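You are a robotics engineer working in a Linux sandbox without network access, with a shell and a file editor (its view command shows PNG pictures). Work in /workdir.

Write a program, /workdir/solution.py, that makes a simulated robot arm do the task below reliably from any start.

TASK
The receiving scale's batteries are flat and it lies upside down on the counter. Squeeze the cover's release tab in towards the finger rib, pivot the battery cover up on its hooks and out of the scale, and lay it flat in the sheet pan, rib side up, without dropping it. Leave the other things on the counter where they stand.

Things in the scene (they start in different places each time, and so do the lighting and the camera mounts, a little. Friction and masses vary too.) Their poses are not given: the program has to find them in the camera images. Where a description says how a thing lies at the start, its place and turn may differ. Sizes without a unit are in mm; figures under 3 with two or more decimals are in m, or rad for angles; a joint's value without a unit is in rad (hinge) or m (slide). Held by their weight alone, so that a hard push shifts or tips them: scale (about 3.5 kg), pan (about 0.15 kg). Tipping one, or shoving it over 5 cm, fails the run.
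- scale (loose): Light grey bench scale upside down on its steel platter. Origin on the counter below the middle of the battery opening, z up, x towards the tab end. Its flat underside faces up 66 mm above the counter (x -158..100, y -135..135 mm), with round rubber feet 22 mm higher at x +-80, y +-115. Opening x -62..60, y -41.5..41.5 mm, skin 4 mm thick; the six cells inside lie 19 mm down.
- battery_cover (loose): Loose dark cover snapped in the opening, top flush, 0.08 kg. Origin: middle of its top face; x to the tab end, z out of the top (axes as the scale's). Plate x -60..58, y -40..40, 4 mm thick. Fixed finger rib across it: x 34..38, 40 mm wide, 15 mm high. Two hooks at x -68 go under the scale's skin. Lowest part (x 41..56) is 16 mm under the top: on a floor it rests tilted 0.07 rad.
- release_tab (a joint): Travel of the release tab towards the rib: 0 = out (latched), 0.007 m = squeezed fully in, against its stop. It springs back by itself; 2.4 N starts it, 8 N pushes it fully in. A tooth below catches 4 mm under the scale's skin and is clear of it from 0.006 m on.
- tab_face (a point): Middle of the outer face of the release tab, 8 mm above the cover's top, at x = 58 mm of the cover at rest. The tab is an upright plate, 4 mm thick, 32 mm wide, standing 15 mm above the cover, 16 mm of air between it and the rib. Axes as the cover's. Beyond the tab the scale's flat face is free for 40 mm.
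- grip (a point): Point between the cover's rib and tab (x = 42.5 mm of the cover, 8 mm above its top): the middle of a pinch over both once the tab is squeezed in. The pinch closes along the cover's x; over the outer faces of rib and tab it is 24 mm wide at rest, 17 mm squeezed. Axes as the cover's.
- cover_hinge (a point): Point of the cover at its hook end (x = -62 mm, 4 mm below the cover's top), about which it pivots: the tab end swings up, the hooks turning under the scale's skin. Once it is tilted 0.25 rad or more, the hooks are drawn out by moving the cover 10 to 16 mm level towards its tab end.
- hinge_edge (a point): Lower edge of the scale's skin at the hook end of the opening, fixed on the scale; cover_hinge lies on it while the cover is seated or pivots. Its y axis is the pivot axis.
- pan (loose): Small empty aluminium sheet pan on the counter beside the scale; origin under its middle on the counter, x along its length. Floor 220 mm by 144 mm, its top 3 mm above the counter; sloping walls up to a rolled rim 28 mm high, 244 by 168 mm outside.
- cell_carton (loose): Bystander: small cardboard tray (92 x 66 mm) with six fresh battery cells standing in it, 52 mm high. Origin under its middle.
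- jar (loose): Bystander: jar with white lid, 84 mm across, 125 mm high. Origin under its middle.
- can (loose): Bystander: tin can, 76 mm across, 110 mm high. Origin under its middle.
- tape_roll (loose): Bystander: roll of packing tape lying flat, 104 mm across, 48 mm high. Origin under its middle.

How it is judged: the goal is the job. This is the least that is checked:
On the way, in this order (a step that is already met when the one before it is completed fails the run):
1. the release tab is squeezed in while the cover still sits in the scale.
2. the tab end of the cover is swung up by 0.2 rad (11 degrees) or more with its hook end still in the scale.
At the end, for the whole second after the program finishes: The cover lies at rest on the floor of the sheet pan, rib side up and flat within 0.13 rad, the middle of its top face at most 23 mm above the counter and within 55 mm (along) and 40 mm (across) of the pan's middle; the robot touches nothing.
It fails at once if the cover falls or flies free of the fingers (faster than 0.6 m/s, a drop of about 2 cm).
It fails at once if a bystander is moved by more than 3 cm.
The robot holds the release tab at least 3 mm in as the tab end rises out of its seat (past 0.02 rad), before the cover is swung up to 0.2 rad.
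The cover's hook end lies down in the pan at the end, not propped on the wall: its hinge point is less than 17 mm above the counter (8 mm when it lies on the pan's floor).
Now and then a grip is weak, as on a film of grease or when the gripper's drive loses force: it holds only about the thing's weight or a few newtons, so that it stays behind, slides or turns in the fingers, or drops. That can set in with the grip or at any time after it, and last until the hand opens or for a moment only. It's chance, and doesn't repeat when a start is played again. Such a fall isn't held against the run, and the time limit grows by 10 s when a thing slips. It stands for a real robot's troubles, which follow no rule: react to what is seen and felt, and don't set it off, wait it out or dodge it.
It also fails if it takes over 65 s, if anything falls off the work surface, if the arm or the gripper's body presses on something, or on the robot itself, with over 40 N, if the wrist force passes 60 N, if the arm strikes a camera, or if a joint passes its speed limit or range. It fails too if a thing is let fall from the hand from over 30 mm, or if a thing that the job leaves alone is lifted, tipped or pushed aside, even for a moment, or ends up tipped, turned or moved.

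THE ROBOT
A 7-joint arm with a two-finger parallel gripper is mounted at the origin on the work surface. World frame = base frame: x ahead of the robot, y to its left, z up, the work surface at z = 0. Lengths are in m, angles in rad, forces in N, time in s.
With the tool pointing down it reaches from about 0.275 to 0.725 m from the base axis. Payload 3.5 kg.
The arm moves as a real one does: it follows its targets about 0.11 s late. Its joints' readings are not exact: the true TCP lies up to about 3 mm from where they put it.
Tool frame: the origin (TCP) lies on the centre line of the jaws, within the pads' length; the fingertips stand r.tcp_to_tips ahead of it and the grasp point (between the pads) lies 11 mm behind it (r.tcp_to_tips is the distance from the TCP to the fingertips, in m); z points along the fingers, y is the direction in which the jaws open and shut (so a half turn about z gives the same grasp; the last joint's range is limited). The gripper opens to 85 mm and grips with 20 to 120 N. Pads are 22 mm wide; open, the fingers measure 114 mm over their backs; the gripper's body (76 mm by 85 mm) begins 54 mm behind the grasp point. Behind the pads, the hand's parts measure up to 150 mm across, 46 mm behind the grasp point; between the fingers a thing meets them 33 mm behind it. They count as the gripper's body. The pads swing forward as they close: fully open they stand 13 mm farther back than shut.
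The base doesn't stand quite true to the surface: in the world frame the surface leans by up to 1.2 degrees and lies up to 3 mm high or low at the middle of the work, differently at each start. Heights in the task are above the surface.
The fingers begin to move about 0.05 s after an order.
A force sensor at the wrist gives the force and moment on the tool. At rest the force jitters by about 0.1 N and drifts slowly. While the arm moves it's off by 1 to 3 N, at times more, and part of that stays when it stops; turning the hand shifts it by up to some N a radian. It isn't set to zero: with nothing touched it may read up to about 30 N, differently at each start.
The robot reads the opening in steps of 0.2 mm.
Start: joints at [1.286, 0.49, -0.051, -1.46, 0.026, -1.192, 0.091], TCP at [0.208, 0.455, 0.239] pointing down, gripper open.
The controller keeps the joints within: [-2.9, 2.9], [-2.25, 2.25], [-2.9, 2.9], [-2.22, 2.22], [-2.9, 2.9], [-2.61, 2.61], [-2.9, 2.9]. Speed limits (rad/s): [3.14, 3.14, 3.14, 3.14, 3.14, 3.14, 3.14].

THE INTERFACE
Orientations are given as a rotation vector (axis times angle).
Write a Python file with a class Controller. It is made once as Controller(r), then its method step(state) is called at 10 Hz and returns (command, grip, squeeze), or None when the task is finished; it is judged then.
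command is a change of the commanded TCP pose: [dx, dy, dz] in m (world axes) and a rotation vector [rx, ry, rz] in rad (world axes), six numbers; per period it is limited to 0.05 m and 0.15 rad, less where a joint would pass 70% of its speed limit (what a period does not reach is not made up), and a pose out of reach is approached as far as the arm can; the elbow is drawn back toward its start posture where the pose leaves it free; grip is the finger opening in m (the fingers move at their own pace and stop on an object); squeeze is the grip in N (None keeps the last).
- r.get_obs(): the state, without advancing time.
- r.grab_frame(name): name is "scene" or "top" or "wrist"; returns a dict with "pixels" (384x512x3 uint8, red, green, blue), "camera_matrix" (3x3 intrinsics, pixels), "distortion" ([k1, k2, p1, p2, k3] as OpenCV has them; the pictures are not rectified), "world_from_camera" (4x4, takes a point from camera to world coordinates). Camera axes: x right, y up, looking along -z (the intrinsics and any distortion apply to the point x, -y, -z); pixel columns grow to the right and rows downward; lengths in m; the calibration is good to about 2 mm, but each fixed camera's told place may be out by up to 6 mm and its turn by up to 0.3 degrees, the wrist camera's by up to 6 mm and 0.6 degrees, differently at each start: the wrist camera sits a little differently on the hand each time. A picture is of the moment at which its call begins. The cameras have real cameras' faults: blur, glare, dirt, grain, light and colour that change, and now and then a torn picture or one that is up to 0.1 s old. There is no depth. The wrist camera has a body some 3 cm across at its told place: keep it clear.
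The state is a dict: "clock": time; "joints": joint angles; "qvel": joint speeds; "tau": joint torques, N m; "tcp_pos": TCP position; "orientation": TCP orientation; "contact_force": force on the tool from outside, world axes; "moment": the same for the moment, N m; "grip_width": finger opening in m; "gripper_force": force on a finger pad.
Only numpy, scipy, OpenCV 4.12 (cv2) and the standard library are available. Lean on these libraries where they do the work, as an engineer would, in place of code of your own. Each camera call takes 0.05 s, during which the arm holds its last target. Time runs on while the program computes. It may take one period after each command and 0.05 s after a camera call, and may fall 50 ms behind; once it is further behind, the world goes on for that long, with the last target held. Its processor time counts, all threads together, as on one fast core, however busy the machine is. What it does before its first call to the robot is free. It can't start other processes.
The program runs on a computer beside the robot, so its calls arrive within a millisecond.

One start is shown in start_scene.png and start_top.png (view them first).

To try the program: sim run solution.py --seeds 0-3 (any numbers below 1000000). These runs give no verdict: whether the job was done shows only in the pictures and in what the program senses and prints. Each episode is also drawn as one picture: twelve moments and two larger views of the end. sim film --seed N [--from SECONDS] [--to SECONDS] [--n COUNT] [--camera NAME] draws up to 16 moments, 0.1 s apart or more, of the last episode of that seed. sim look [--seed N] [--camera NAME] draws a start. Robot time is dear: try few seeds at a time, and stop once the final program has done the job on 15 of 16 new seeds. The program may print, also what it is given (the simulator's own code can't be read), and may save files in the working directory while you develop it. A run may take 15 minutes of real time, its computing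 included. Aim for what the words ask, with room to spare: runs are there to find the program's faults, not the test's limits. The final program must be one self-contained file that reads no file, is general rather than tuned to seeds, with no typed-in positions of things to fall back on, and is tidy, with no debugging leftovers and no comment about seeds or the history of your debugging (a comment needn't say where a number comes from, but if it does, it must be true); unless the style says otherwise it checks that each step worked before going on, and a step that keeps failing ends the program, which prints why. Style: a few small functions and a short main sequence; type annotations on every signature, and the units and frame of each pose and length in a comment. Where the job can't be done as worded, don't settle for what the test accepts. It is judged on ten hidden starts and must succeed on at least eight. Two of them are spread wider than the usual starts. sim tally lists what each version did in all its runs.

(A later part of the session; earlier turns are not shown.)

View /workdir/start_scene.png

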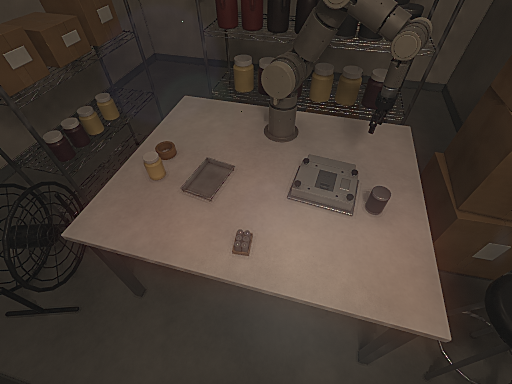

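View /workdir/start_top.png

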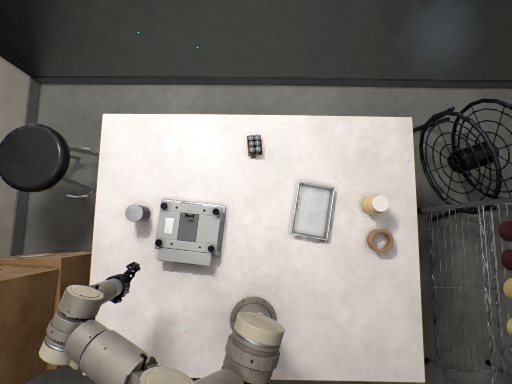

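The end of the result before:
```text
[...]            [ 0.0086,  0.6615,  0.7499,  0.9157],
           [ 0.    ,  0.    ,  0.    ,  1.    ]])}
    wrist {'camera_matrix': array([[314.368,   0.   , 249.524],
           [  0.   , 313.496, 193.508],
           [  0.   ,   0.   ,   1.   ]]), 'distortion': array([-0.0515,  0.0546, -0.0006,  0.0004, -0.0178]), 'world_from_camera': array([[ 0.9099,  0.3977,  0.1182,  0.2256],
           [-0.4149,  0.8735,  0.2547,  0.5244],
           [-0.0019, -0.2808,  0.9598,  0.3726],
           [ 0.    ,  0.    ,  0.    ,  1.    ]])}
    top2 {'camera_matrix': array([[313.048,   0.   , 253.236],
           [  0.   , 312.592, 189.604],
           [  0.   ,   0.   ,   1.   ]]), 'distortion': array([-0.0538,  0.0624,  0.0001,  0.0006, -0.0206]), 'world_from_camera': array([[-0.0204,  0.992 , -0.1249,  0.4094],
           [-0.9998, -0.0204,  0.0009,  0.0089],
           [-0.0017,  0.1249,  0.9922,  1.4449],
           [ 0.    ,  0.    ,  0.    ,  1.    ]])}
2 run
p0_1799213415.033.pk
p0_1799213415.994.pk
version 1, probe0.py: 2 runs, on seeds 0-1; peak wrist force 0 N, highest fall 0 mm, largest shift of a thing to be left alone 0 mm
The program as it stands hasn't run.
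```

```bash
cd /workdir; cat > t1.py <<'E'
import numpy as np,cv2,pickle,glob
def project(f,P):
    T=f['world_from_camera']; q=(P-T[:3,3])@T[:3,:3]*[1,-1,-1]
    return cv2.projectPoints(q.reshape(-1,3),np.zeros(3),np.zeros(3),f['camera_matrix'],f['distortion'])[0].reshape(P.shape[:-1]+(2,)).astype(np.float32)
out=[]
for p in sorted(glob.glob('d/p0_*')):
    st,f=pickle.load(open(p,'rb'))
    X,Y=np.meshgrid(np.arange(0.15,0.9,.0015),np.arange(-.55,.55,.0015),indexing='ij')
    uv=project(f['top'],np.dstack([X,Y,X*0+.066]))
    out.append(cv2.remap(f['top']['pixels'],uv,None,cv2.INTER_CUBIC)[::-1,::-1,::-1])
cv2.imwrite('m.png',np.vstack(out))
E
python3 t1.py
```

View /workdir/m.png

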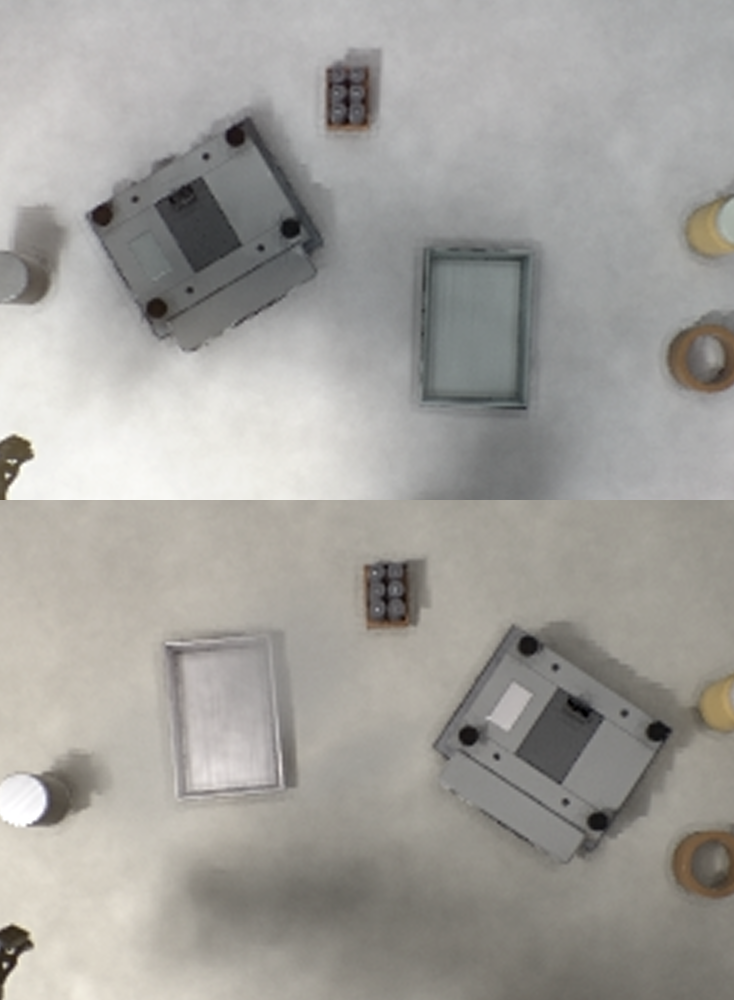

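```bash
cd /workdir; mkdir -p tops; for s in $(seq 1 42); do p=$(sim look --seed $s --camera top | awk '{print $2}'); mv $p tops/t_$(printf %02d $s).png; done; rm pics/look*; 
cat > t2.py <<'E'
import numpy as np,cv2,pickle,glob,time
from scipy.spatial.transform import Rotation as Rot
def project(f,P):
    T=f['world_from_camera']; q=(P-T[:3,3])@T[:3,:3]*[1,-1,-1]
    x,y=q[...,0]/q[...,2],q[...,1]/q[...,2]
    k1,k2,p1,p2,k3=f['distortion']; K=f['camera_matrix']
    return cv2.projectPoints(q.reshape(-1,3),np.zeros(3),np.zeros(3),f['camera_matrix'],f['distortion'])[0].reshape(P.shape[:-1]+(2,)).astype(np.float32)
CELL=.004
def plan(f,c,half,z,cell):
    t=np.arange(-half,half+cell/2,cell)
    X,Y=np.meshgrid(c[0]+t,c[1]+t)
    g=np.log(f['pixels'].astype(np.float32).mean(2)+8)
    return cv2.remap(g,project(f,np.dstack([X,Y,X*0+z])),None,cv2.INTER_LINEAR,borderMode=cv2.BORDER_REPLICATE)
def search(img,scorer,yaws,c,cell):
    n=img.shape[0]; m=(n-1)/2; best=(-9,)
    for a in yaws:
        M=cv2.getRotationMatrix2D((m,m),np.degrees(a),1)
        s=scorer(cv2.warpAffine(img,M,(n,n),borderMode=cv2.BORDER_REPLICATE))
        _,v,_,(u,w)=cv2.minMaxLoc(s)
        if v>best[0]:
            off=np.array([u-(s.shape[1]-1)/2,w-(s.shape[0]-1)/2])*cell
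            best=(v,c+Rot.from_euler('z',a).as_matrix()[:2,:2]@off,a)
    return best
def scale_score(img):
    X,Y=np.meshgrid(np.arange(-25,26)*CELL,np.arange(-33,34)*CELL)
    t=np.zeros(X.shape,np.float32)
    t[(abs(X)<.06)&(abs(Y)<.041)]=-.6
    t[(abs(X-.046)<.013)&(abs(Y)<.019)]=-1.5
    t[np.hypot(abs(X)-.08,abs(Y)-.115)<.016]=-1.7
    return cv2.matchTemplate(img,cv2.GaussianBlur(t,(0,0),1),cv2.TM_CCOEFF_NORMED)
def pan_score(img):
    gx,gy=[np.minimum(abs(cv2.Sobel(img,cv2.CV_32F,*d))/8,.08) for d in((1,0),(0,1))]
    ends=cv2.blur(gx-gy,(4,34)); sides=cv2.blur(gy-gx,(52,4))
    ends=cv2.blur(gx-gy,(3,35)); sides=cv2.blur(gy-gx,(53,3))
    a,b=29,20
    E=np.stack([ends[b:-b,:-2*a],ends[b:-b,2*a:],sides[:-2*b,a:-a],sides[2*b:,a:-a]])
    inner=cv2.blur(gx+gy,(45,27))[b:-b,a:-a]
    return np.maximum(E,1e-4).prod(0)**.25-inner
if __name__=='__main__':
  st,F=pickle.load(open(sorted(glob.glob('d/p0_*'))[0],'rb'))
  out=[]
  for p in sorted(glob.glob('tops/*')):
    f=dict(F['top']); f['pixels']=cv2.imread(p)[...,::-1].copy()
    t0=time.process_time()
    c=np.array([.5,0])
    s=search(plan(f,c,.56,.075,CELL),scale_score,np.radians(np.arange(0,360,4)),c,CELL)
    t1=time.process_time()
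    q=search(plan(f,c,.52,.02,CELL),pan_score,np.radians(np.arange(-90,90,3)),c,CELL)
    print(p,np.round([s[0],*s[1],np.degrees(s[2]),q[0]*100,*q[1],np.degrees(q[2]),t1-t0,time.process_time()-t1],2))
    im=f['pixels'][...,::-1].copy()
    for r,pts,z in((s,[(-.06,-.04),(.06,-.04),(.1,0),(.06,.04),(-.06,.04)],.066),(q,[(-.122,-.084),(.122,-.084),(.122,.084),(-.122,.084)],.028)):
        P=np.array(pts)@Rot.from_euler('z',r[2]).as_matrix()[:2,:2].T+r[1]
        cv2.polylines(im,[np.round(project(f,np.c_[P,P[:,0]*0+z])*16).astype(np.int32)],True,(0,0,255),1,cv2.LINE_AA,4)
    out.append(im[110:290,120:400])
  cv2.imwrite('m.png',np.vstack([np.hstack(out[i:i+6]) for i in range(0,42,6)]))
E
python3 t2.py
```

View /workdir/m.png

```text
tops/t_01.png [ 0.9   0.56  0.25 32.    3.61  0.4  -0.17 -3.    0.21  0.1 ]
tops/t_02.png [ 9.00e-01  5.70e-01 -2.00e-01  3.28e+02  2.31e+00  5.50e-01  2.80e-01
 -9.00e+00  1.90e-01  1.00e-01]
tops/t_03.png [  0.9    0.44   0.24   4.     4.08   0.55  -0.21 -12.     0.19   0.1 ]
tops/t_04.png [ 8.90e-01  5.50e-01 -3.00e-01  3.28e+02  3.97e+00  5.90e-01  1.30e-01
 -9.00e+00  1.90e-01  1.00e-01]
tops/t_05.png [ 8.50e-01  4.70e-01  3.00e-01  3.44e+02  4.68e+00  5.10e-01 -1.10e-01
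 -1.20e+01  1.90e-01  1.00e-01]
tops/t_06.png [ 8.60e-01  5.30e-01 -1.10e-01  3.48e+02  2.74e+00  6.70e-01  2.20e-01
 -6.00e+00  2.00e-01  1.00e-01]
tops/t_07.png [ 9.00e-01  5.50e-01  1.80e-01  3.40e+02  4.47e+00  4.10e-01 -1.10e-01
  3.00e+00  1.90e-01  1.00e-01]
tops/t_08.png [ 0.9   0.49 -0.11 16.    3.73  0.48  0.35 -6.    0.2   0.11]
tops/t_09.png [ 0.91  0.61  0.2  20.    3.28  0.47 -0.13  9.    0.19  0.1 ]
tops/t_10.png [ 8.90e-01  5.20e-01 -3.10e-01  3.32e+02  2.65e+00  4.70e-01  1.80e-01
  3.00e+00  2.10e-01  1.10e-01]
tops/t_11.png [ 8.50e-01  4.60e-01 -3.10e-01  3.28e+02  3.05e+00  4.30e-01  3.50e-01
 -9.00e+00  1.90e-01  1.00e-01]
tops/t_12.png [ 9.10e-01  5.70e-01  1.00e-01  3.36e+02  3.05e+00  4.00e-01 -1.40e-01
 -9.00e+00  2.00e-01  1.00e-01]
tops/t_13.png [ 8.10e-01  5.00e-01  1.60e-01  3.44e+02  4.03e+00  5.20e-01 -2.90e-01
 -1.20e+01  2.00e-01  1.00e-01]
tops/t_14.png [ 0.88  0.53  0.31 24.    3.85  0.65 -0.17  3.    0.2   0.1 ]
tops/t_15.png [ 8.70e-01  4.80e-01 -2.30e-01  3.28e+02  4.78e+00  4.90e-01  1.10e-01
 -6.00e+00  1.90e-01  1.00e-01]
tops/t_16.png [ 8.90e-01  4.40e-01  2.90e-01  3.48e+02  4.14e+00  6.10e-01 -1.30e-01
  9.00e+00  1.90e-01  1.10e-01]
tops/t_17.png [ 9.20e-01  5.90e-01 -2.30e-01  3.48e+02  4.76e+00  4.60e-01  2.40e-01
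  0.00e+00  2.30e-01  1.00e-01]
tops/t_18.png [ 8.60e-01  6.80e-01  1.30e-01  3.28e+02  6.07e+00  5.70e-01 -3.00e-01
  0.00e+00  2.20e-01  1.00e-01]
tops/t_19.png [ 9.20e-01  5.70e-01  2.70e-01  3.28e+02  5.17e+00  4.90e-01 -8.00e-02
  0.00e+00  2.00e-01  1.10e-01]
tops/t_20.png [ 0.8   0.57  0.26  0.    3.8   0.43 -0.15  9.    0.2   0.1 ]
tops/t_21.png [ 9.30e-01  5.50e-01 -2.20e-01  3.32e+02  3.74e+00  4.40e-01  3.20e-01
 -9.00e+00  2.10e-01  1.00e-01]
tops/t_22.png [ 0.82  0.56  0.15  8.    4.23  0.56 -0.21  6.    0.21  0.1 ]
tops/t_23.png [ 8.70e-01  4.80e-01 -2.80e-01  3.32e+02  3.54e+00  6.20e-01  2.50e-01
 -9.00e+00  2.00e-01  1.10e-01]
tops/t_24.png [  0.82   0.49   0.28   0.     3.16   0.41  -0.33 -12.     0.19   0.1 ]
tops/t_25.png [ 8.90e-01  4.40e-01 -2.50e-01  3.52e+02  3.49e+00  5.90e-01  9.00e-02
  6.00e+00  1.90e-01  1.10e-01]
tops/t_26.png [  0.89   0.56  -0.16  12.     2.73   0.5    0.26 -12.     0.19   0.1 ]
tops/t_27.png [ 9.00e-01  5.80e-01  1.90e-01  3.44e+02  3.97e+00  4.40e-01 -1.20e-01
 -9.00e+00  1.90e-01  1.00e-01]
tops/t_28.png [ 8.70e-01  4.90e-01 -2.80e-01  3.28e+02  4.48e+00  5.60e-01  2.10e-01
  9.00e+00  1.80e-01  1.00e-01]
tops/t_29.png [ 9.20e-01  4.80e-01 -1.30e-01  3.44e+02  5.04e+00  3.90e-01  2.10e-01
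 -3.00e+00  1.90e-01  1.10e-01]
tops/t_30.png [ 0.88  0.44 -0.28  8.    3.8   0.46  0.39 -9.    0.2   0.11]
tops/t_31.png [ 9.00e-01  6.00e-01  2.50e-01  3.56e+02  3.52e+00  5.60e-01 -2.90e-01
 -9.00e+00  2.10e-01  1.00e-01]
tops/t_32.png [ 6.80e-01  6.00e-01  2.90e-01  3.48e+02  4.17e+00  4.90e-01 -2.60e-01
  3.00e+00  2.10e-01  1.00e-01]
tops/t_33.png [ 8.80e-01  5.70e-01  2.60e-01  3.40e+02  5.49e+00  6.10e-01 -1.60e-01
  0.00e+00  2.00e-01  1.10e-01]
tops/t_34.png [ 0.91  0.41 -0.2   8.    4.32  0.44  0.26  6.    0.21  0.1 ]
tops/t_35.png [ 0.87  0.47  0.09 32.    4.8   0.52 -0.22  9.    0.19  0.11]
tops/t_36.png [ 8.90e-01  5.90e-01 -2.50e-01  3.52e+02  4.94e+00  4.80e-01  1.80e-01
  6.00e+00  2.00e-01  1.10e-01]
tops/t_37.png [ 0.85  0.56  0.22 12.    4.47  0.61 -0.25 -9.    0.21  0.11]
tops/t_38.png [ 0.91  0.43 -0.24  8.    4.99  0.67  0.16 -3.    0.2   0.11]
tops/t_39.png [ 8.60e-01  4.20e-01  2.80e-01  3.44e+02  3.16e+00  5.10e-01 -1.30e-01
 -6.00e+00  2.10e-01  1.10e-01]
tops/t_40.png [ 8.70e-01  4.90e-01  1.90e-01  3.28e+02  4.90e+00  4.70e-01 -2.70e-01
 -3.00e+00  2.00e-01  9.00e-02]
tops/t_41.png [ 0.84  0.48 -0.18 20.    3.8   0.62  0.32  0.    0.19  0.1 ]
tops/t_42.png [ 0.88  0.54 -0.29 12.    4.61  0.49  0.23  3.    0.21  0.1 ]
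```

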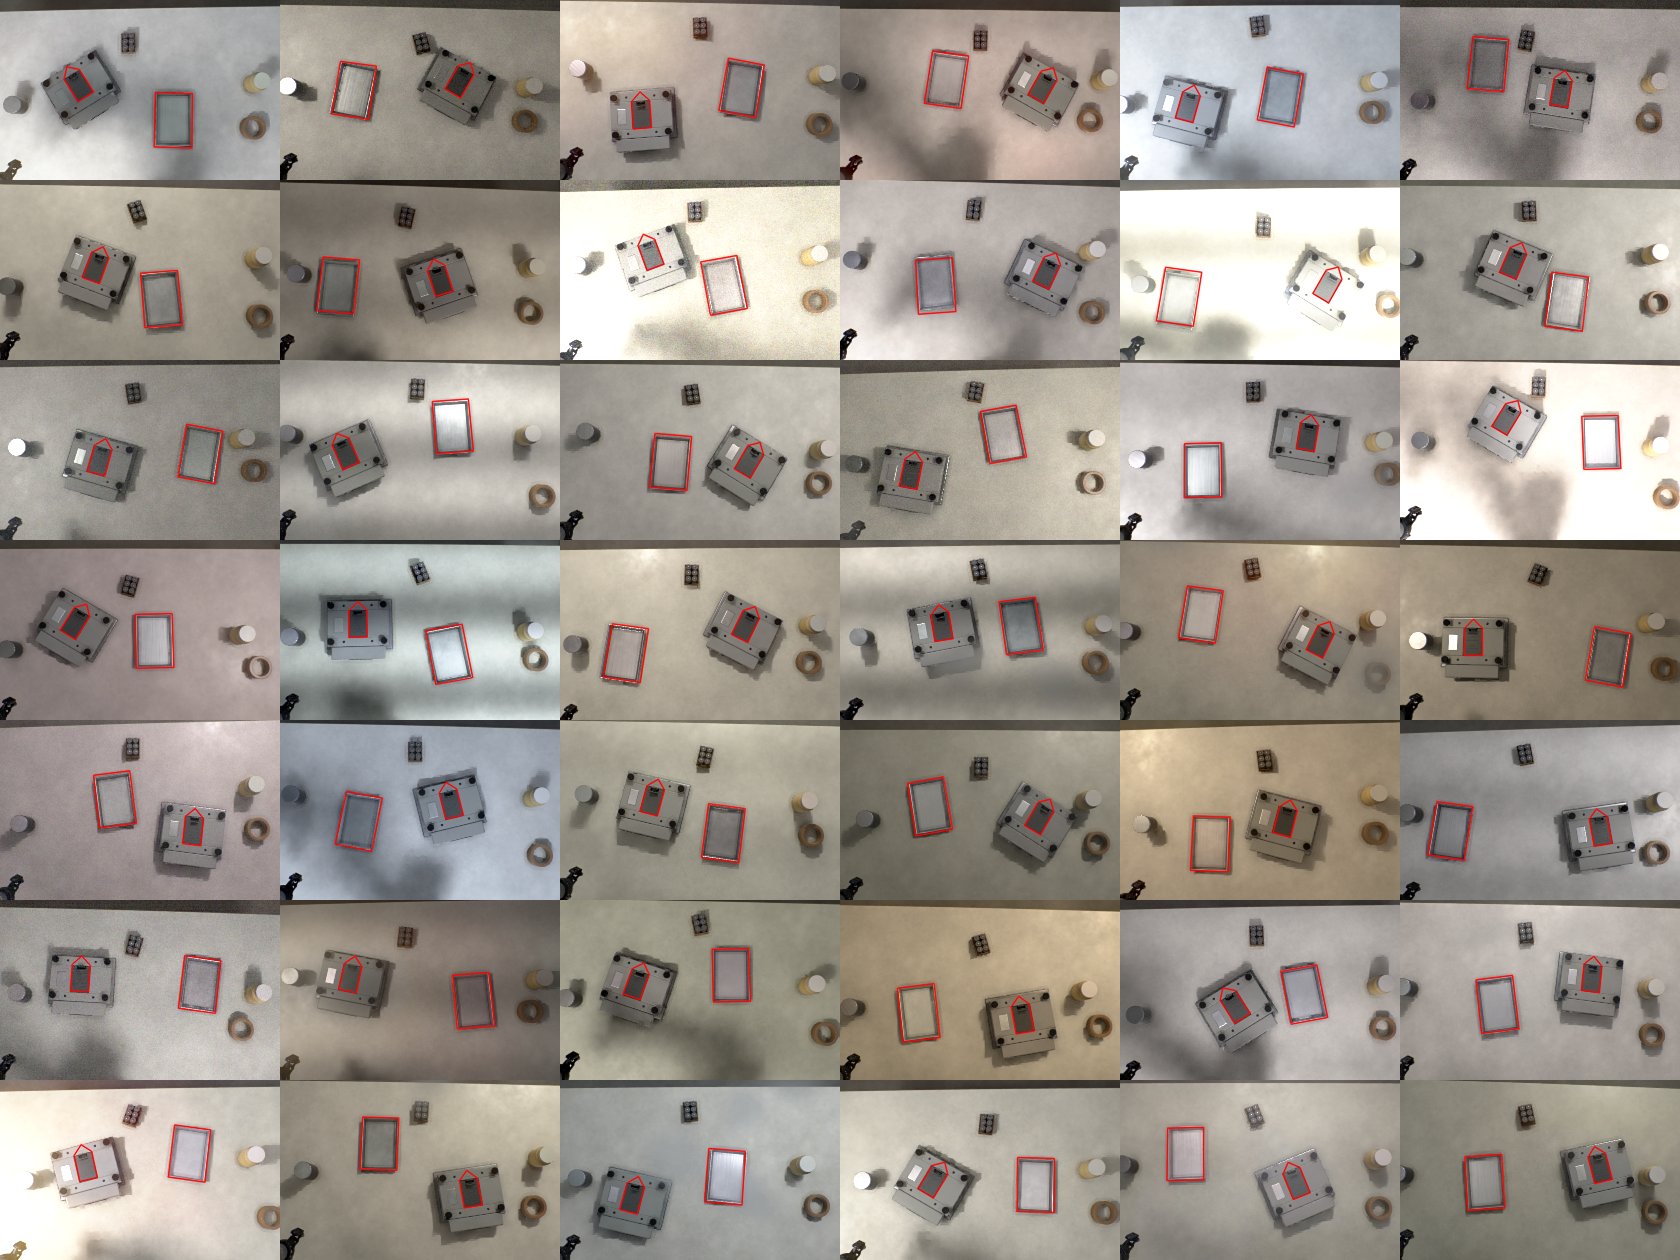

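```bash
cd /workdir; (sed '/^if __name__/,$d' t2.py; cat <<'E'
def tool(yaw,side):
    y=side*np.array([np.cos(yaw),np.sin(yaw),0]); z=np.array([0,0,-1.])
    return Rot.from_matrix(np.c_[np.cross(y,z),y,z])
class Controller:
    def __init__(s,r): s.r=r; s.g=s.main(); s.log=[]; s.fr=[]
    def step(s,st):
        s.st=st; s.log.append(st)
        c=next(s.g,None)
        if c is None: pickle.dump((s.log,s.fr),open(f'd/p1_{time.time():.3f}.pk','wb'))
        return c
    def move(s,p,R,w=.04,v=.3,om=1.3):
        dp=p-s.st['tcp_pos']; dr=(R*Rot.from_rotvec(s.st['orientation']).inv()).as_rotvec()
        n=int(max(np.linalg.norm(dp)/v,np.linalg.norm(dr)/om)*10)+3
        k=np.minimum(np.minimum(np.arange(n)+1,n-np.arange(n)),3); k=k/k.sum()
        for a in k: yield np.r_[dp*a,dr*a],w,20
        for i in range(5):
            yield np.zeros(6),w,20
            print(round(s.st['clock'],2),np.round((p-s.st['tcp_pos'])*1e3,2),np.round((R*Rot.from_rotvec(s.st['orientation']).inv()).as_rotvec(),4),s.st['contact_force'].round(1))
        print(s.st['joints'].round(2))
    def main(s):
        f=s.r.grab_frame('top'); c=np.array([.5,0]); s.fr.append((s.st,f))
        _,p,yaw=search(plan(f,c,.56,.075,CELL),scale_score,np.radians(np.arange(-180,180,4)),c,CELL)
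        print(p,yaw)
        yield np.zeros(6),.085,20
        for side in(1,-1):
            R=tool(yaw,side)
            if side<0:
                yield from s.move(np.r_[p,.16],tool(yaw-np.pi/2,1),.085)
                s.fr.append((s.st,s.r.grab_frame('wrist')))
            yield from s.move(np.r_[p,.16],R,.085)
            s.fr.append((s.st,s.r.grab_frame('wrist')))
        yield from s.move(np.r_[p+.0425*np.array([np.cos(yaw),np.sin(yaw)]),.115],R,.04)
        s.fr.append((s.st,s.r.grab_frame('wrist')))
E
) > probe1.py; sim run probe1.py --seeds 9-10;  python3 -c "
import cv2,numpy as np,pickle,glob
cv2.imwrite('m.png',np.vstack([np.hstack([f['pixels'][...,::-1] for s,f in pickle.load(open(p,'rb'))[1][1:]]) for p in sorted(glob.glob('d/p1*'))]))"
```

View /workdir/m.png

```text
seed 9: ran (9.21 s, 0.16 s of it while the program computed)
  peaks (forces smoothed over 0.04 s; joint_speed as a share of its limit): {'wrist_N': 1.39, 'joint_speed': 0.37}
  printed:
    [0.6263887 0.1907299] 0.3490658503988659
    2.31 [0.46 0.84 1.29] [-0.0073 -0.0091  0.011 ] [ -8.4  -4.2 -13.9]
    2.41 [-0.33  0.25 -0.19] [-0.0074 -0.0076  0.0041] [ -8.7  -2.7 -12.1]
    2.51 [ 0.11 -0.31 -0.94] [-0.0072 -0.0075  0.0014] [ -9.2  -3.8 -13.5]
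    2.61 [-0.72 -0.94 -2.72] [-0.0082 -0.0044  0.0004] [ -9.1  -3.4 -13.1]
    2.71 [-1.07 -1.22 -3.47] [-0.0083 -0.003  -0.0003] [ -9.3  -3.2 -12.9]
    [ 0.28  0.85  0.22 -0.99 -0.16 -1.31 -1.45]
    4.36 [-0.83  0.53 -2.19] [ 0.0004  0.0021 -0.0106] [-10.8  -8.2 -13. ]
    4.46 [-0.93 -0.25 -1.73] [-0.0001  0.0016 -0.0015] [-10.2  -7.4 -12.6]
    4.56 [ 0.19 -0.14 -0.23] [ 0.0009 -0.002  -0.0003] [-10.8  -7.9 -12.9]
    4.66 [ 0.02  0.47 -0.32] [ 0.0011 -0.0016  0.0008] [-10.6  -8.2 -12.8]
    4.76 [-0.31  0.84 -0.72] [ 0.0009 -0.0007  0.0014] [-10.5  -8.6 -12.8]
    [ 0.38  0.92  0.01 -0.9  -0.01 -1.32  0.04]
    6.41 [-0.58  0.76 -0.49] [-0.0005  0.0016 -0.0093] [-15.6  -6.8 -13.3]
    6.51 [ 0.03 -0.15  0.43] [ 0.0002 -0.0004 -0.0021] [-14.4  -6.2 -13.3]
    6.61 [ 0.31 -0.22  0.54] [ 0.0001 -0.001  -0.0006] [-15.2  -6.7 -13.3]
    6.71 [0.03 0.08 0.11] [ 0.0002 -0.0001  0.0001] [-15.   -6.7 -13.1]
    6.81 [-0.05  0.15  0.01] [0.0001 0.0001 0.0002] [-15.3  -6.9 -13. ]
    [ 0.41  0.95 -0.08 -0.87  0.07 -1.33  1.57]
    7.46 [1.39 0.37 2.42] [-0.0001 -0.0035  0.0001] [-15.   -6.5 -13.7]
    7.56 [-0.28  0.16  1.14] [ 0.     -0.0001  0.0004] [-15.4  -6.6 -12.7]
    7.66 [-0.58  0.07 -0.15] [0.0001 0.0012 0.0003] [-15.6  -7.  -12.8]
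    7.76 [ 0.01  0.03 -0.36] [ 0.0004  0.0001 -0.0001] [-15.3  -6.6 -13.1]
    7.86 [ 0.27  0.06 -0.14] [ 0.0005 -0.0006 -0.0001] [-15.3  -6.8 -13.5]
    [ 0.36  1.07  0.08 -0.72 -0.07 -1.36  1.63]
seed 10: ran (10.39 s, 0.14 s of it while the program computed)
  peaks (forces smoothed over 0.04 s; joint_speed as a share of its limit): {'wrist_N': 1.74, 'joint_speed': 0.37}
  printed:
    [ 0.51318373 -0.33426066] -0.4188790204786391
    3.49 [0.43 0.23 0.77] [-0.0005  0.0022  0.0064] [ 5.9 28.5 16.8]
    3.59 [-0.55  0.6   0.32] [-0.0002  0.0018  0.0026] [ 5.4 30.  17.5]
    3.69 [-1.74 -0.37  0.33] [-0.0003  0.002  -0.0001] [ 6.  29.9 17.5]
    3.79 [-1.97 -0.07 -0.4 ] [ 0.0007  0.0026 -0.0002] [ 5.8 29.7 17.7]
    3.89 [-1.5   0.1  -0.35] [0.0005 0.0019 0.0004] [ 5.7 29.8 17.5]
    [-0.48  0.81 -0.   -1.13  0.   -1.2  -1.64]
    5.54 [ 0.87  0.79 -0.27] [-0.0002  0.     -0.0089] [ 8.2 31.7 17.3]
    5.64 [0.35 0.04 0.44] [-0.0011 -0.0013 -0.0014] [ 8.3 32.2 17.5]
    5.74 [ 0.26 -0.15  0.54] [-0.0013 -0.001  -0.0001] [ 8.3 31.8 17.3]
    5.84 [0.37 0.29 0.17] [-0.0006 -0.0005  0.0007] [ 8.2 31.5 17.4]
    5.94 [0.36 0.47 0.05] [-0.0003 -0.0002  0.001 ] [ 8.4 31.8 17.5]
    [-0.42  0.86 -0.15 -1.06  0.12 -1.22 -0.14]
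    7.59 [ 0.06  0.66 -0.13] [ 0.0008  0.0006 -0.0097] [10.3 28.9 17.7]
    7.69 [-0.16 -0.23  0.43] [-0.0003 -0.0009 -0.0024] [10.6 28.6 17.4]
    7.79 [-0.13 -0.23  0.29] [-0.0003 -0.0005 -0.0007] [10.3 28.8 17.3]
    7.89 [-0.04  0.06 -0.03] [ 0.0001 -0.0002 -0.    ] [10.3 28.7 17.2]
    7.99 [-0.04  0.11 -0.05] [ 0.0002 -0.0001  0.0001] [10.4 28.6 17.4]
    [-0.39  0.89 -0.22 -1.04  0.18 -1.23  1.4 ]
    8.64 [ 1.09 -0.59  1.77] [-0.0018 -0.0019 -0.0001] [10.2 28.7 17.4]
    8.74 [-0.16  0.44  0.88] [ 0.0003 -0.0004  0.0002] [10.3 28.6 17.3]
    8.84 [-0.22  0.32 -0.21] [ 0.0006 -0.0001 -0.    ] [ 9.9 28.8 17.4]
    8.94 [-0.04 -0.   -0.31] [ 0.0002 -0.0003 -0.0002] [10.1 28.8 17.4]
    9.04 [-0.04 -0.04 -0.17] [ 0.0002 -0.0002 -0.0002] [10.3 28.9 17.4]
    [-0.46  0.98 -0.06 -0.94  0.05 -1.22  1.48]
seed 9 drawn, picture: /workdir/pics/film_4_9.png
seed 10 drawn, picture: /workdir/pics/film_4_10.png
2 run
```

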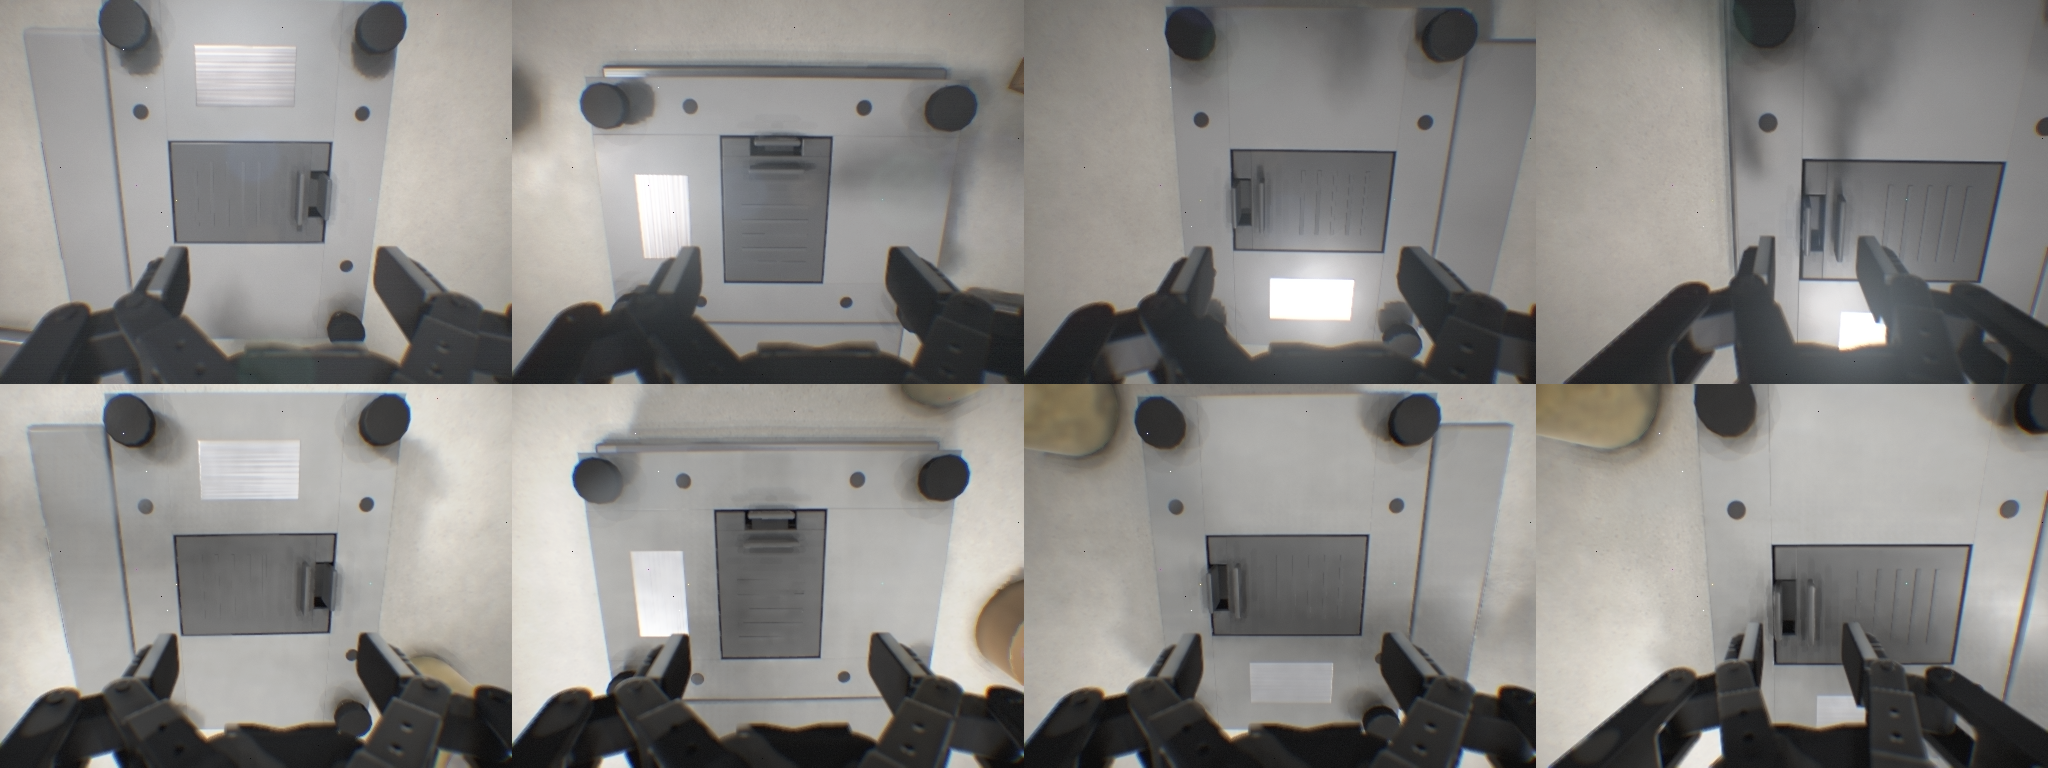

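```bash
cd /workdir; cat > solution.py <<'E'
"""Take the battery cover off the upturned scale and lay it in the sheet pan.

Lengths are in m, angles in rad, forces in N. A pose is a 4x4 matrix from the thing's own
frame to the world (robot base) frame, unless a comment names other frames.
"""
from collections.abc import Callable, Generator
from typing import Any

import cv2
import numpy as np
from scipy.ndimage import gaussian_filter1d, map_coordinates
from scipy.optimize import least_squares
from scipy.spatial.transform import Rotation

Array = np.ndarray
Frame = dict[str, Array]  # a camera picture with its calibration
Command = tuple[Array, float, float]  # TCP change (world axes), finger opening, squeeze
Steps = Generator[Command, None, Any]  # a motion, one command per control period

PERIOD = 0.1  # s
CELL = 0.004  # m per pixel of a plan view
WORK_CENTRE = np.array([0.5, 0.0])  # middle of the arm's reach, world x, y

# Geometry in the frame of the seated cover: origin on its top, x to the tab end, z up.
SCALE_HEIGHT = 0.066  # cover's top above the counter
OPENING = (-0.062, 0.060, 0.0415)  # outline: least x, greatest x, half width
PLATE = (-0.060, 0.058, 0.040)
HINGE = np.array([-0.062, 0.0, -0.004])
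GRIP_X = 0.0425
PINCH_WIDTH = 0.017  # over rib and tab, squeezed

OPEN_WIDTH = 0.044
SQUEEZE = 50.0
TIP_GAP = 0.002  # fingertips above the cover's top while it is held
PIVOT_ANGLE = 0.32
DRAW_LENGTH = 0.013
REST_TILT = 0.07  # of the cover lying on a floor
REST_HEIGHT = 0.016  # its origin above the counter, in the pan
CARRY_HEIGHT = 0.055  # its origin above the scale's face; clears the feet
VIEW_HEIGHT = 0.095  # TCP above the thing that the wrist camera looks at


class Failure(Exception):
    """A step did not work."""


# ---- poses ----

def pose(position: Any = (0, 0, 0), turn: Any = (0, 0, 0)) -> Array:
    """Pose from a position and a rotation vector."""
    result = np.eye(4)
    result[:3, :3] = Rotation.from_rotvec(turn).as_matrix()
    result[:3, 3] = position
    return result


def apply(transform: Array, points: Array) -> Array:
    return points @ transform[:3, :3].T + transform[:3, 3]


def difference(start: Array, goal: Array) -> Array:
    """Shift and rotation vector from start to goal, in world axes."""
    turn = Rotation.from_matrix(goal[:3, :3] @ start[:3, :3].T).as_rotvec()
    return np.r_[goal[:3, 3] - start[:3, 3], turn]


def heading(thing: Array) -> float:
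    """Direction of a pose's x axis about the vertical."""
    return float(np.arctan2(thing[1, 0], thing[0, 0]))


def hand_down(side: int) -> Array:
    """Tool turned to point along -z of a frame, its jaws closing along x; side is +1 or -1."""
    return pose(turn=(0, 0, side * np.pi / 2)) @ pose(turn=(np.pi, 0, 0))


# ---- vision ----

def project(frame: Frame, camera: Array, points: Array) -> Array:
    """Pixels (column, row) of world points, for a camera at the given pose."""
    local = apply(np.linalg.inv(camera), points) * [1, -1, -1]
    pixels, _ = cv2.projectPoints(local.reshape(-1, 3), np.zeros(3), np.zeros(3),
                                  frame["camera_matrix"], frame["distortion"])
    return pixels.reshape(*points.shape[:-1], 2)


def plan_view(frame: Frame, centre: Array, reach: float, height: float) -> Array:
    """Log brightness of the level plane at a world height, within reach of centre (x, y)."""
    ticks = np.arange(-reach, reach + CELL / 2, CELL)
    x, y = np.meshgrid(centre[0] + ticks, centre[1] + ticks)
    pixels = project(frame, frame["world_from_camera"], np.dstack([x, y, np.full_like(x, height)]))
    brightness = np.log(frame["pixels"].mean(axis=2, dtype=np.float32) + 8)
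    return cv2.remap(brightness, pixels.astype(np.float32), None, cv2.INTER_LINEAR,
                     borderMode=cv2.BORDER_REPLICATE)


def search(frame: Frame, score: Callable[[Array], Array], centre: Array, reach: float,
           height: float) -> tuple[float, Array]:
    """Best score and its level pose, over all places and headings in a plan view."""
    view = plan_view(frame, centre, reach, height)
    middle = (len(view) - 1) / 2
    best = (-np.inf, np.eye(4))
    for degrees in range(-180, 180, 3):
        turn = cv2.getRotationMatrix2D((middle, middle), degrees, 1)
        scores = score(cv2.warpAffine(view, turn, view.shape, borderMode=cv2.BORDER_REPLICATE))
        _, peak, _, place = cv2.minMaxLoc(scores)
        if peak > best[0]:
            offset = (np.array(place) - (np.array(scores.shape[::-1]) - 1) / 2) * CELL
            best = peak, pose([*centre, height], (0, 0, np.radians(degrees))) @ pose([*offset, 0])
    return best


def scale_score(view: Array) -> Array:
    """Correlation with the scale's underside: dark cover, darker tab recess, four black feet."""
    x, y = np.meshgrid(np.arange(-25, 26) * CELL, np.arange(-33, 34) * CELL)
    model = np.zeros(x.shape, np.float32)
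    model[(abs(x) < 0.060) & (abs(y) < 0.041)] = -0.6
    model[(abs(x - 0.046) < 0.013) & (abs(y) < 0.019)] = -1.5
    model[np.hypot(abs(x) - 0.080, abs(y) - 0.115) < 0.016] = -1.7
    return cv2.matchTemplate(view, cv2.GaussianBlur(model, (0, 0), 1), cv2.TM_CCOEFF_NORMED)


def pan_score(view: Array) -> Array:
    """Strength of the edges along all four walls of the pan, less that of any on its floor."""
    gx, gy = (np.minimum(abs(cv2.Sobel(view, cv2.CV_32F, *d)) / 8, 0.08) for d in ((1, 0), (0, 1)))
    a, b = round(0.116 / CELL), round(0.080 / CELL)  # walls from the middle, pixels
    ends, sides = cv2.blur(gx - gy, (3, 2 * b - 5)), cv2.blur(gy - gx, (2 * a - 5, 3))
    walls = [ends[b:-b, :-2 * a], ends[b:-b, 2 * a:], sides[:-2 * b, a:-a], sides[2 * b:, a:-a]]
    floor = cv2.blur(gx + gy, (2 * a - 13, 2 * b - 13))[b:-b, a:-a]
    return np.maximum(walls, 1e-4).prod(axis=0) ** 0.25 - floor


def outline_points(outline: tuple[float, float, float]) -> tuple[Array, Array]:
    """Points and outward normals round an outline, in its own frame; the tab is left out."""
    low, high, half = outline
    along, across = np.linspace(low + 0.006, high - 0.006, 14), np.linspace(-1, 1, 10) * (half - 0.005)
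    rows = [(x, s * half, 0, 0, s, 0) for x in along for s in (-1, 1)]
    rows += [(low, y, 0, -1, 0, 0) for y in across]
    rows += [(high, s * (half - inset), 0, 1, 0, 0) for inset in (0.004, 0.008, 0.012) for s in (-1, 1)]
    return np.array(rows)[:, :3], np.array(rows)[:, 3:]


def find_edges(frame: Frame, camera: Array, points: Array, normals: Array,
               reach: float) -> tuple[Array, Array]:
    """Pixel and unit pixel normal of the dark-to-light step within reach of each world point."""
    centres = project(frame, camera, points)
    tangents = project(frame, camera, points + 0.001 * np.cross(normals, [0, 0, 1])) - centres
    outward = project(frame, camera, points + reach * normals) - centres
    ticks = np.linspace(-1, 1, 81)
    rays = centres[:, None] + ticks[:, None] * outward[:, None]
    grey = cv2.GaussianBlur(frame["pixels"].mean(axis=2), (0, 0), 0.7)
    profiles = sum(map_coordinates(grey, (rays + k * tangents[:, None]).T[::-1], order=1, mode="nearest").T
                   for k in (-2, 0, 2))
    slopes = gaussian_filter1d(profiles, 0.0005 / reach * 40, axis=1, order=1, mode="nearest")
    across = tangents[:, ::-1] * [1, -1] / np.linalg.norm(tangents, axis=1, keepdims=True)
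    return rays[np.arange(len(rays)), slopes.argmax(axis=1)], across


def fit_outline(frames: list[Frame], guess: Array, outline: tuple[float, float, float],
                tilt_spread: float) -> tuple[Array, float]:
    """Pose of a dark rectangle in wrist pictures, and the share of its outline that fits.

    The camera's mounting error is fitted too; pictures at different hand turns reveal it.
    """
    points, normals = outline_points(outline)
    spread = np.array([0.03, 0.03, 0.03, tilt_spread, tilt_spread, 0.3] + [0.004] * 3 + [0.006] * 3)

    def poses(values: Array) -> tuple[Array, list[Array]]:
        mount = pose(values[6:9], values[9:])
        return guess @ pose(values[:3], values[3:6]), [f["world_from_camera"] @ mount for f in frames]

    def errors(values: Array, edges: list[tuple[Array, Array]]) -> Array:
        thing, cameras = poses(values)
        misses = [((project(f, camera, apply(thing, points)) - found) * across).sum(axis=1)
                  for f, camera, (found, across) in zip(frames, cameras, edges)]
        return np.concatenate([*misses, values / spread])

    values = np.zeros(12)
    for reach in (0.014, 0.007, 0.003):
        thing, cameras = poses(values)
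        edges = [find_edges(f, camera, apply(thing, points), normals @ thing[:3, :3].T, reach)
                 for f, camera in zip(frames, cameras)]
        fit = least_squares(errors, values, args=(edges,), x_scale=spread, loss="cauchy",
                            f_scale=reach / 0.003, max_nfev=12)
        values = fit.x
    return poses(values)[0], float(np.mean(abs(fit.fun[:-12]) < 1.5))
E
cat > t3.py <<'E'
from solution import *
import pickle,glob,time
np.set_printoptions(precision=4,suppress=True)
for p in sorted(glob.glob('d/p1*')):
    fr=[f for s,f in pickle.load(open(p,'rb'))[1]]
    t=time.process_time(); s,g=search(fr[0],scale_score,WORK_CENTRE,.56,.075); g[2,3]=.066
    print(s,g[:3,3],heading(g),time.process_time()-t)
    for sel in ([1,2,3],[1,3],[1,2],[2,3],[1],[3],[1,2,3,4]):
        t=time.process_time(); T,q=fit_outline([fr[i] for i in sel],g,OPENING,.015)
        print(sel,T[:3,3],T[:3,2],round(heading(T),4),round(q,2),time.process_time()-t)
E
python3 t3.py
```

```text
0.9119521379470825 [0.6229 0.1913 0.066 ] 0.3141592653589793 0.26022856000000005
[1, 2, 3] [0.6134 0.19   0.0634] [0.0162 0.0044 0.9999] 0.3402 1.0 0.08991739399999998
[1, 3] [0.6134 0.19   0.0638] [0.0168 0.0049 0.9998] 0.3399 1.0 0.06032926400000016
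[1, 2] [0.6135 0.19   0.0637] [0.0116 0.0041 0.9999] 0.341 1.0 0.05684618199999991
[2, 3] [0.6133 0.1901 0.0637] [0.0139 0.0035 0.9999] 0.3395 1.0 0.0659783650000001
[1] [0.6162 0.1908 0.0638] [0.0064 0.0012 1.    ] 0.3428 1.0 0.03353441300000015
[3] [0.6111 0.1893 0.0639] [0.0101 0.003  0.9999] 0.338 1.0 0.03441088299999984
[1, 2, 3, 4] [0.6134 0.1901 0.0635] [0.0164 0.0041 0.9999] 0.3368 0.97 0.119099026
0.90088951587677 [ 0.5132 -0.3343  0.066 ] -0.41887902047863906 0.2330022500000002
[1, 2, 3] [ 0.5126 -0.3333  0.0608] [ 0.0165 -0.0114  0.9998] -0.4104 1.0 0.08995279500000009
[1, 3] [ 0.5126 -0.3333  0.0608] [ 0.0149 -0.0101  0.9998] -0.4102 1.0 0.06026735299999997
[1, 2] [ 0.5127 -0.3334  0.0608] [ 0.0184 -0.0099  0.9998] -0.4105 1.0 0.06724881600000021
[2, 3] [ 0.5126 -0.3332  0.0609] [ 0.014  -0.0105  0.9998] -0.4109 1.0 0.06810169700000035
[1] [ 0.5072 -0.3358  0.0613] [ 0.0108 -0.004   0.9999] -0.4084 1.0 0.03985937499999981
[3] [ 0.518  -0.3312  0.0615] [ 0.0034 -0.0069  1.    ] -0.4132 1.0 0.04221763500000009
[1, 2, 3, 4] [ 0.5126 -0.3333  0.0609] [ 0.0161 -0.0131  0.9998] -0.4196 0.98 0.14080359499999995
```

```bash
cd /workdir; cp solution.py base.py; cat > ctl.py <<'E'


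def wrist_turn(tcp: Array) -> float:
    """Turn of the hand from facing away from the base; about minus the last joint's angle."""
    return float((heading(tcp) - np.arctan2(tcp[1, 3], tcp[0, 3]) + np.pi) % (2 * np.pi) - np.pi)


class Controller:
    def __init__(self, r: Any) -> None:
        self.robot = r
        self.state: dict[str, Any] = {}
        self.opening = 0.085
        self.force_zero = np.zeros(3)
        self.steps = self.main()

    def step(self, state: dict[str, Any]) -> Command | None:
        self.state = state
        try:
            return next(self.steps, None)
        except Failure as failure:
            print(f"Stopped: {failure}")
            return None

    def tcp(self) -> Array:
        return pose(self.state["tcp_pos"], self.state["orientation"])

    def force(self) -> Array:
        return self.state["contact_force"] - self.force_zero

    def send(self, change: Any = (0, 0, 0, 0, 0, 0), comply: bool = False) -> Steps:
        change = np.array(change, float)
        if comply:
            f = self.force()
            change[:3] += np.clip(0.00004 * (f - np.clip(f, -1.5, 1.5)), -0.001, 0.001)
        yield change, self.opening, SQUEEZE

    def wait(self, seconds: float, comply: bool = False) -> Steps:
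        for _ in range(round(seconds / PERIOD)):
            yield from self.send(comply=comply)

    def follow(self, path: Callable[[float], Array], seconds: float, comply: bool = False) -> Steps:
        shares = (1 - np.cos(np.linspace(0, np.pi, int(seconds / PERIOD) + 2))) / 2
        for before, after in zip(shares, shares[1:]):
            yield from self.send(difference(path(before), path(after)), comply)

    def move(self, goal: Array, speed: float = 0.3, comply: bool = False) -> Steps:
        start = self.tcp()
        swing = np.arctan2(goal[1, 3], goal[0, 3]) - np.arctan2(start[1, 3], start[0, 3])
        yaw = np.array([0, 0, swing + wrist_turn(goal) - wrist_turn(start)])
        shift, tilt = goal[:3, 3] - start[:3, 3], difference(start, pose(turn=-yaw) @ goal)[3:]
        def path(s: float) -> Array:
            return pose(start[:3, 3] + s * shift, s * yaw) @ pose(turn=s * tilt) @ pose(-start[:3, 3]) @ start
        seconds = 0.4 + max(np.linalg.norm(shift) / speed, (abs(yaw[2]) + np.linalg.norm(tilt)) / 0.9 - 0.3)
        yield from self.follow(path, seconds, comply)
        yield from self.wait(0.3, comply)

    def touch(self, direction, travel):
        self.force_zero = self.state["contact_force"].copy()
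        for _ in range(int(travel/0.0006)):
            yield from self.send([*(0.0006*direction),0,0,0])
            if -self.force()@direction > 3: 
                yield from self.wait(0.4)
                return True
        return False

    def main(self) -> Steps:
        top = self.robot.grab_frame("top")
        _, seat = search(top, scale_score, WORK_CENTRE, 0.56, SCALE_HEIGHT + 0.009)
        _, pan = search(top, pan_score, WORK_CENTRE, 0.52, 0.02)
        seat[2,3]=SCALE_HEIGHT
        if np.cos(heading(pan)-heading(seat))<0: pan=pan@pose(turn=(0,0,np.pi))
        side = min((1,-1), key=lambda s: max(abs(wrist_turn(p @ hand_down(s))) for p in (seat, pan)))
        view = seat @ pose((0,0,VIEW_HEIGHT)) @ hand_down(side)
        frames=[]
        for t in (np.sign(wrist_turn(view))*np.pi/2,0):
            yield from self.move(view@pose(turn=(0,0,t)))
            frames.append(self.robot.grab_frame("wrist"))
        s0=seat
        seat,q=fit_outline(frames,seat,OPENING,.015)
        print('seat',seat[:3,3],seat[:3,2],q,s0[:3,3])
        self.opening=OPEN_WIDTH
        tips=self.robot.tcp_to_tips
        hold=pose((GRIP_X,0,tips+TIP_GAP))@hand_down(side)
        yield from self.move(seat@pose((0,0,.02))@hold,.15)
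        yield from self.move(seat@pose((0,0,.005))@hold,.1)
        self.mark('touch')
        yield from self.touch(-seat[:3,2],.02)
        print('touch at',(np.linalg.inv(seat)@self.tcp())[:3,3])
        self.mark('back')
        for _ in range(10):
            if self.force()@seat[:3,2]<1.5: break
            yield from self.send([*(0.0004*seat[:3,2]),0,0,0])
        yield from self.send([*(0.002*seat[:3,2]),0,0,0])
        yield from self.wait(.3)
        self.mark('close')
        self.opening=0
        yield from self.wait(1.5,True)
        self.robot.grab_frame("wrist")
        self.mark('pivot')
        hinge=self.tcp()@np.linalg.inv(hold)@pose(HINGE)
        arm=pose(-HINGE)@hold
        yield from self.follow(lambda s: hinge@pose(turn=(0,-s*PIVOT_ANGLE,0))@arm,2.0,True)
        yield from self.wait(.3,True)
        self.robot.grab_frame("wrist")
        self.mark('draw')
        yield from self.move(pose(DRAW_LENGTH*seat[:3,0])@self.tcp(),.03,True)
        self.mark('lift')
        yield from self.move(pose((0,0,.025))@self.tcp(),.05,True)
        rest=pose(turn=(0,-REST_TILT,0))
        yield from self.move(pose((0,0,CARRY_HEIGHT))@seat@rest@hold,.1)
        self.robot.grab_frame("wrist")
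        self.mark('carry')
        goal=seat@pose(turn=(0,0,heading(pan)-heading(seat)))
        goal[:2,3]=pan[:2,3]+seat[:2,3]-s0[:2,3]
        goal[2,3]=seat[2,3]-(goal[:2,3]-seat[:2,3])@seat[:2,2]
        yield from self.move(pose((0,0,CARRY_HEIGHT))@goal@rest@hold,.25)
        self.robot.grab_frame("wrist")
        goal=pose((0,0,REST_HEIGHT-SCALE_HEIGHT))@goal@rest
        yield from self.move(pose((0,0,.015))@goal@hold,.1)
        self.robot.grab_frame("wrist")
        self.mark('down')
        yield from self.touch(-seat[:3,2],.035)
        print('touch at',(np.linalg.inv(goal@hold)@self.tcp())[:3,3])
        self.mark('open')
        self.opening=OPEN_WIDTH
        yield from self.wait(.6)
        yield from self.move(pose((0,0,.03))@self.tcp(),.1)
        self.opening=.085
        yield from self.move(pose((0,0,VIEW_HEIGHT))@goal@hand_down(side),.2)
        self.robot.grab_frame("wrist")
        self.robot.grab_frame("top")
        yield from self.move(pose((0,.04,.25))@seat@hand_down(side),.3)
        self.robot.grab_frame("wrist")
        self.robot.grab_frame("top")
E
cat > harness.py <<'E'


import pickle as _pk, time as _t
np.set_printoptions(precision=4,suppress=True,linewidth=200)
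class _R:
    def __init__(s,r,c): s.r=r; s.c=c; s.tcp_to_tips=r.tcp_to_tips
    def get_obs(s): return s.r.get_obs()
    def grab_frame(s,n):
        f=s.r.grab_frame(n); s.c._fr.append((n,s.c.state,f)); return f
_C=Controller
class Controller(_C):
    def __init__(s,r):
        s._fr=[];s._log=[];s._m=''; s._id=f'{_t.time()%1e6:.2f}'; print('log',s._id); super().__init__(_R(r,s))
    def mark(s,m): s._m=m
    def step(s,st):
        c=super().step(st)
        g=s.steps; names=[]
        while g is not None and getattr(g,'gi_frame',None) is not None:
            names.append(g.gi_code.co_name); g=g.gi_yieldfrom
        s._log.append((s._m+' '+'/'.join(names[1:-1]),st,c,s.force_zero.copy()))
        if c is None or len(s._log)%100==0: _pk.dump((s._log,s._fr),open(f'd/r_{s._id}.pk','wb'))
        return c
E
cat > show.py <<'E'
import pickle,sys,glob,numpy as np,cv2
np.set_printoptions(precision=1,suppress=True,linewidth=200,floatmode='fixed',sign=' ')
log,fr=pickle.load(open(glob.glob(f'd/r_{sys.argv[1]}*')[0],'rb'))
a,b=(float(sys.argv[2]),float(sys.argv[3])) if len(sys.argv)>2 else (0,0)
for m,s,c,z in log:
    if a<=s['clock']<b: print(f"{s['clock']:.1f}",m,s['tcp_pos']*1e3,'F',s['contact_force']-z,'M',s['moment']*100,f"w{s['grip_width']*1e3:.1f} g{s['gripper_force']:.0f}",None if c is None else c[0][:3]*1e3)
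im=[cv2.putText(f['pixels'][...,::-1].copy(),f"{s['clock']:.1f}",(5,20),0,.6,(0,0,255),2) for n,s,f in fr]
im+=[im[0]*0]*(-len(im)%4)
cv2.imwrite('m.png',np.vstack([np.hstack(im[i:i+4]) for i in range(0,len(im),4)]))
E
cat base.py ctl.py harness.py > dev.py; sim run dev.py --seeds 11
```

```text
seed 11: ran (32.53 s, 0.33 s of it while the program computed)
  peaks (forces smoothed over 0.04 s; joint_speed as a share of its limit): {'wrist_N': 9.84, 'joint_speed': 0.4}
  printed:
    log 213813.82
    seat [ 0.4647 -0.3068  0.06  ] [-0.0005  0.0048  1.    ] 1.0 [ 0.4616 -0.3089  0.066 ]
    touch at [0.042  0.     0.0107]
    touch at [ 0.0001  0.0007 -0.0025]
seed 11 drawn, picture: /workdir/pics/film_5_11.png
1 run
```

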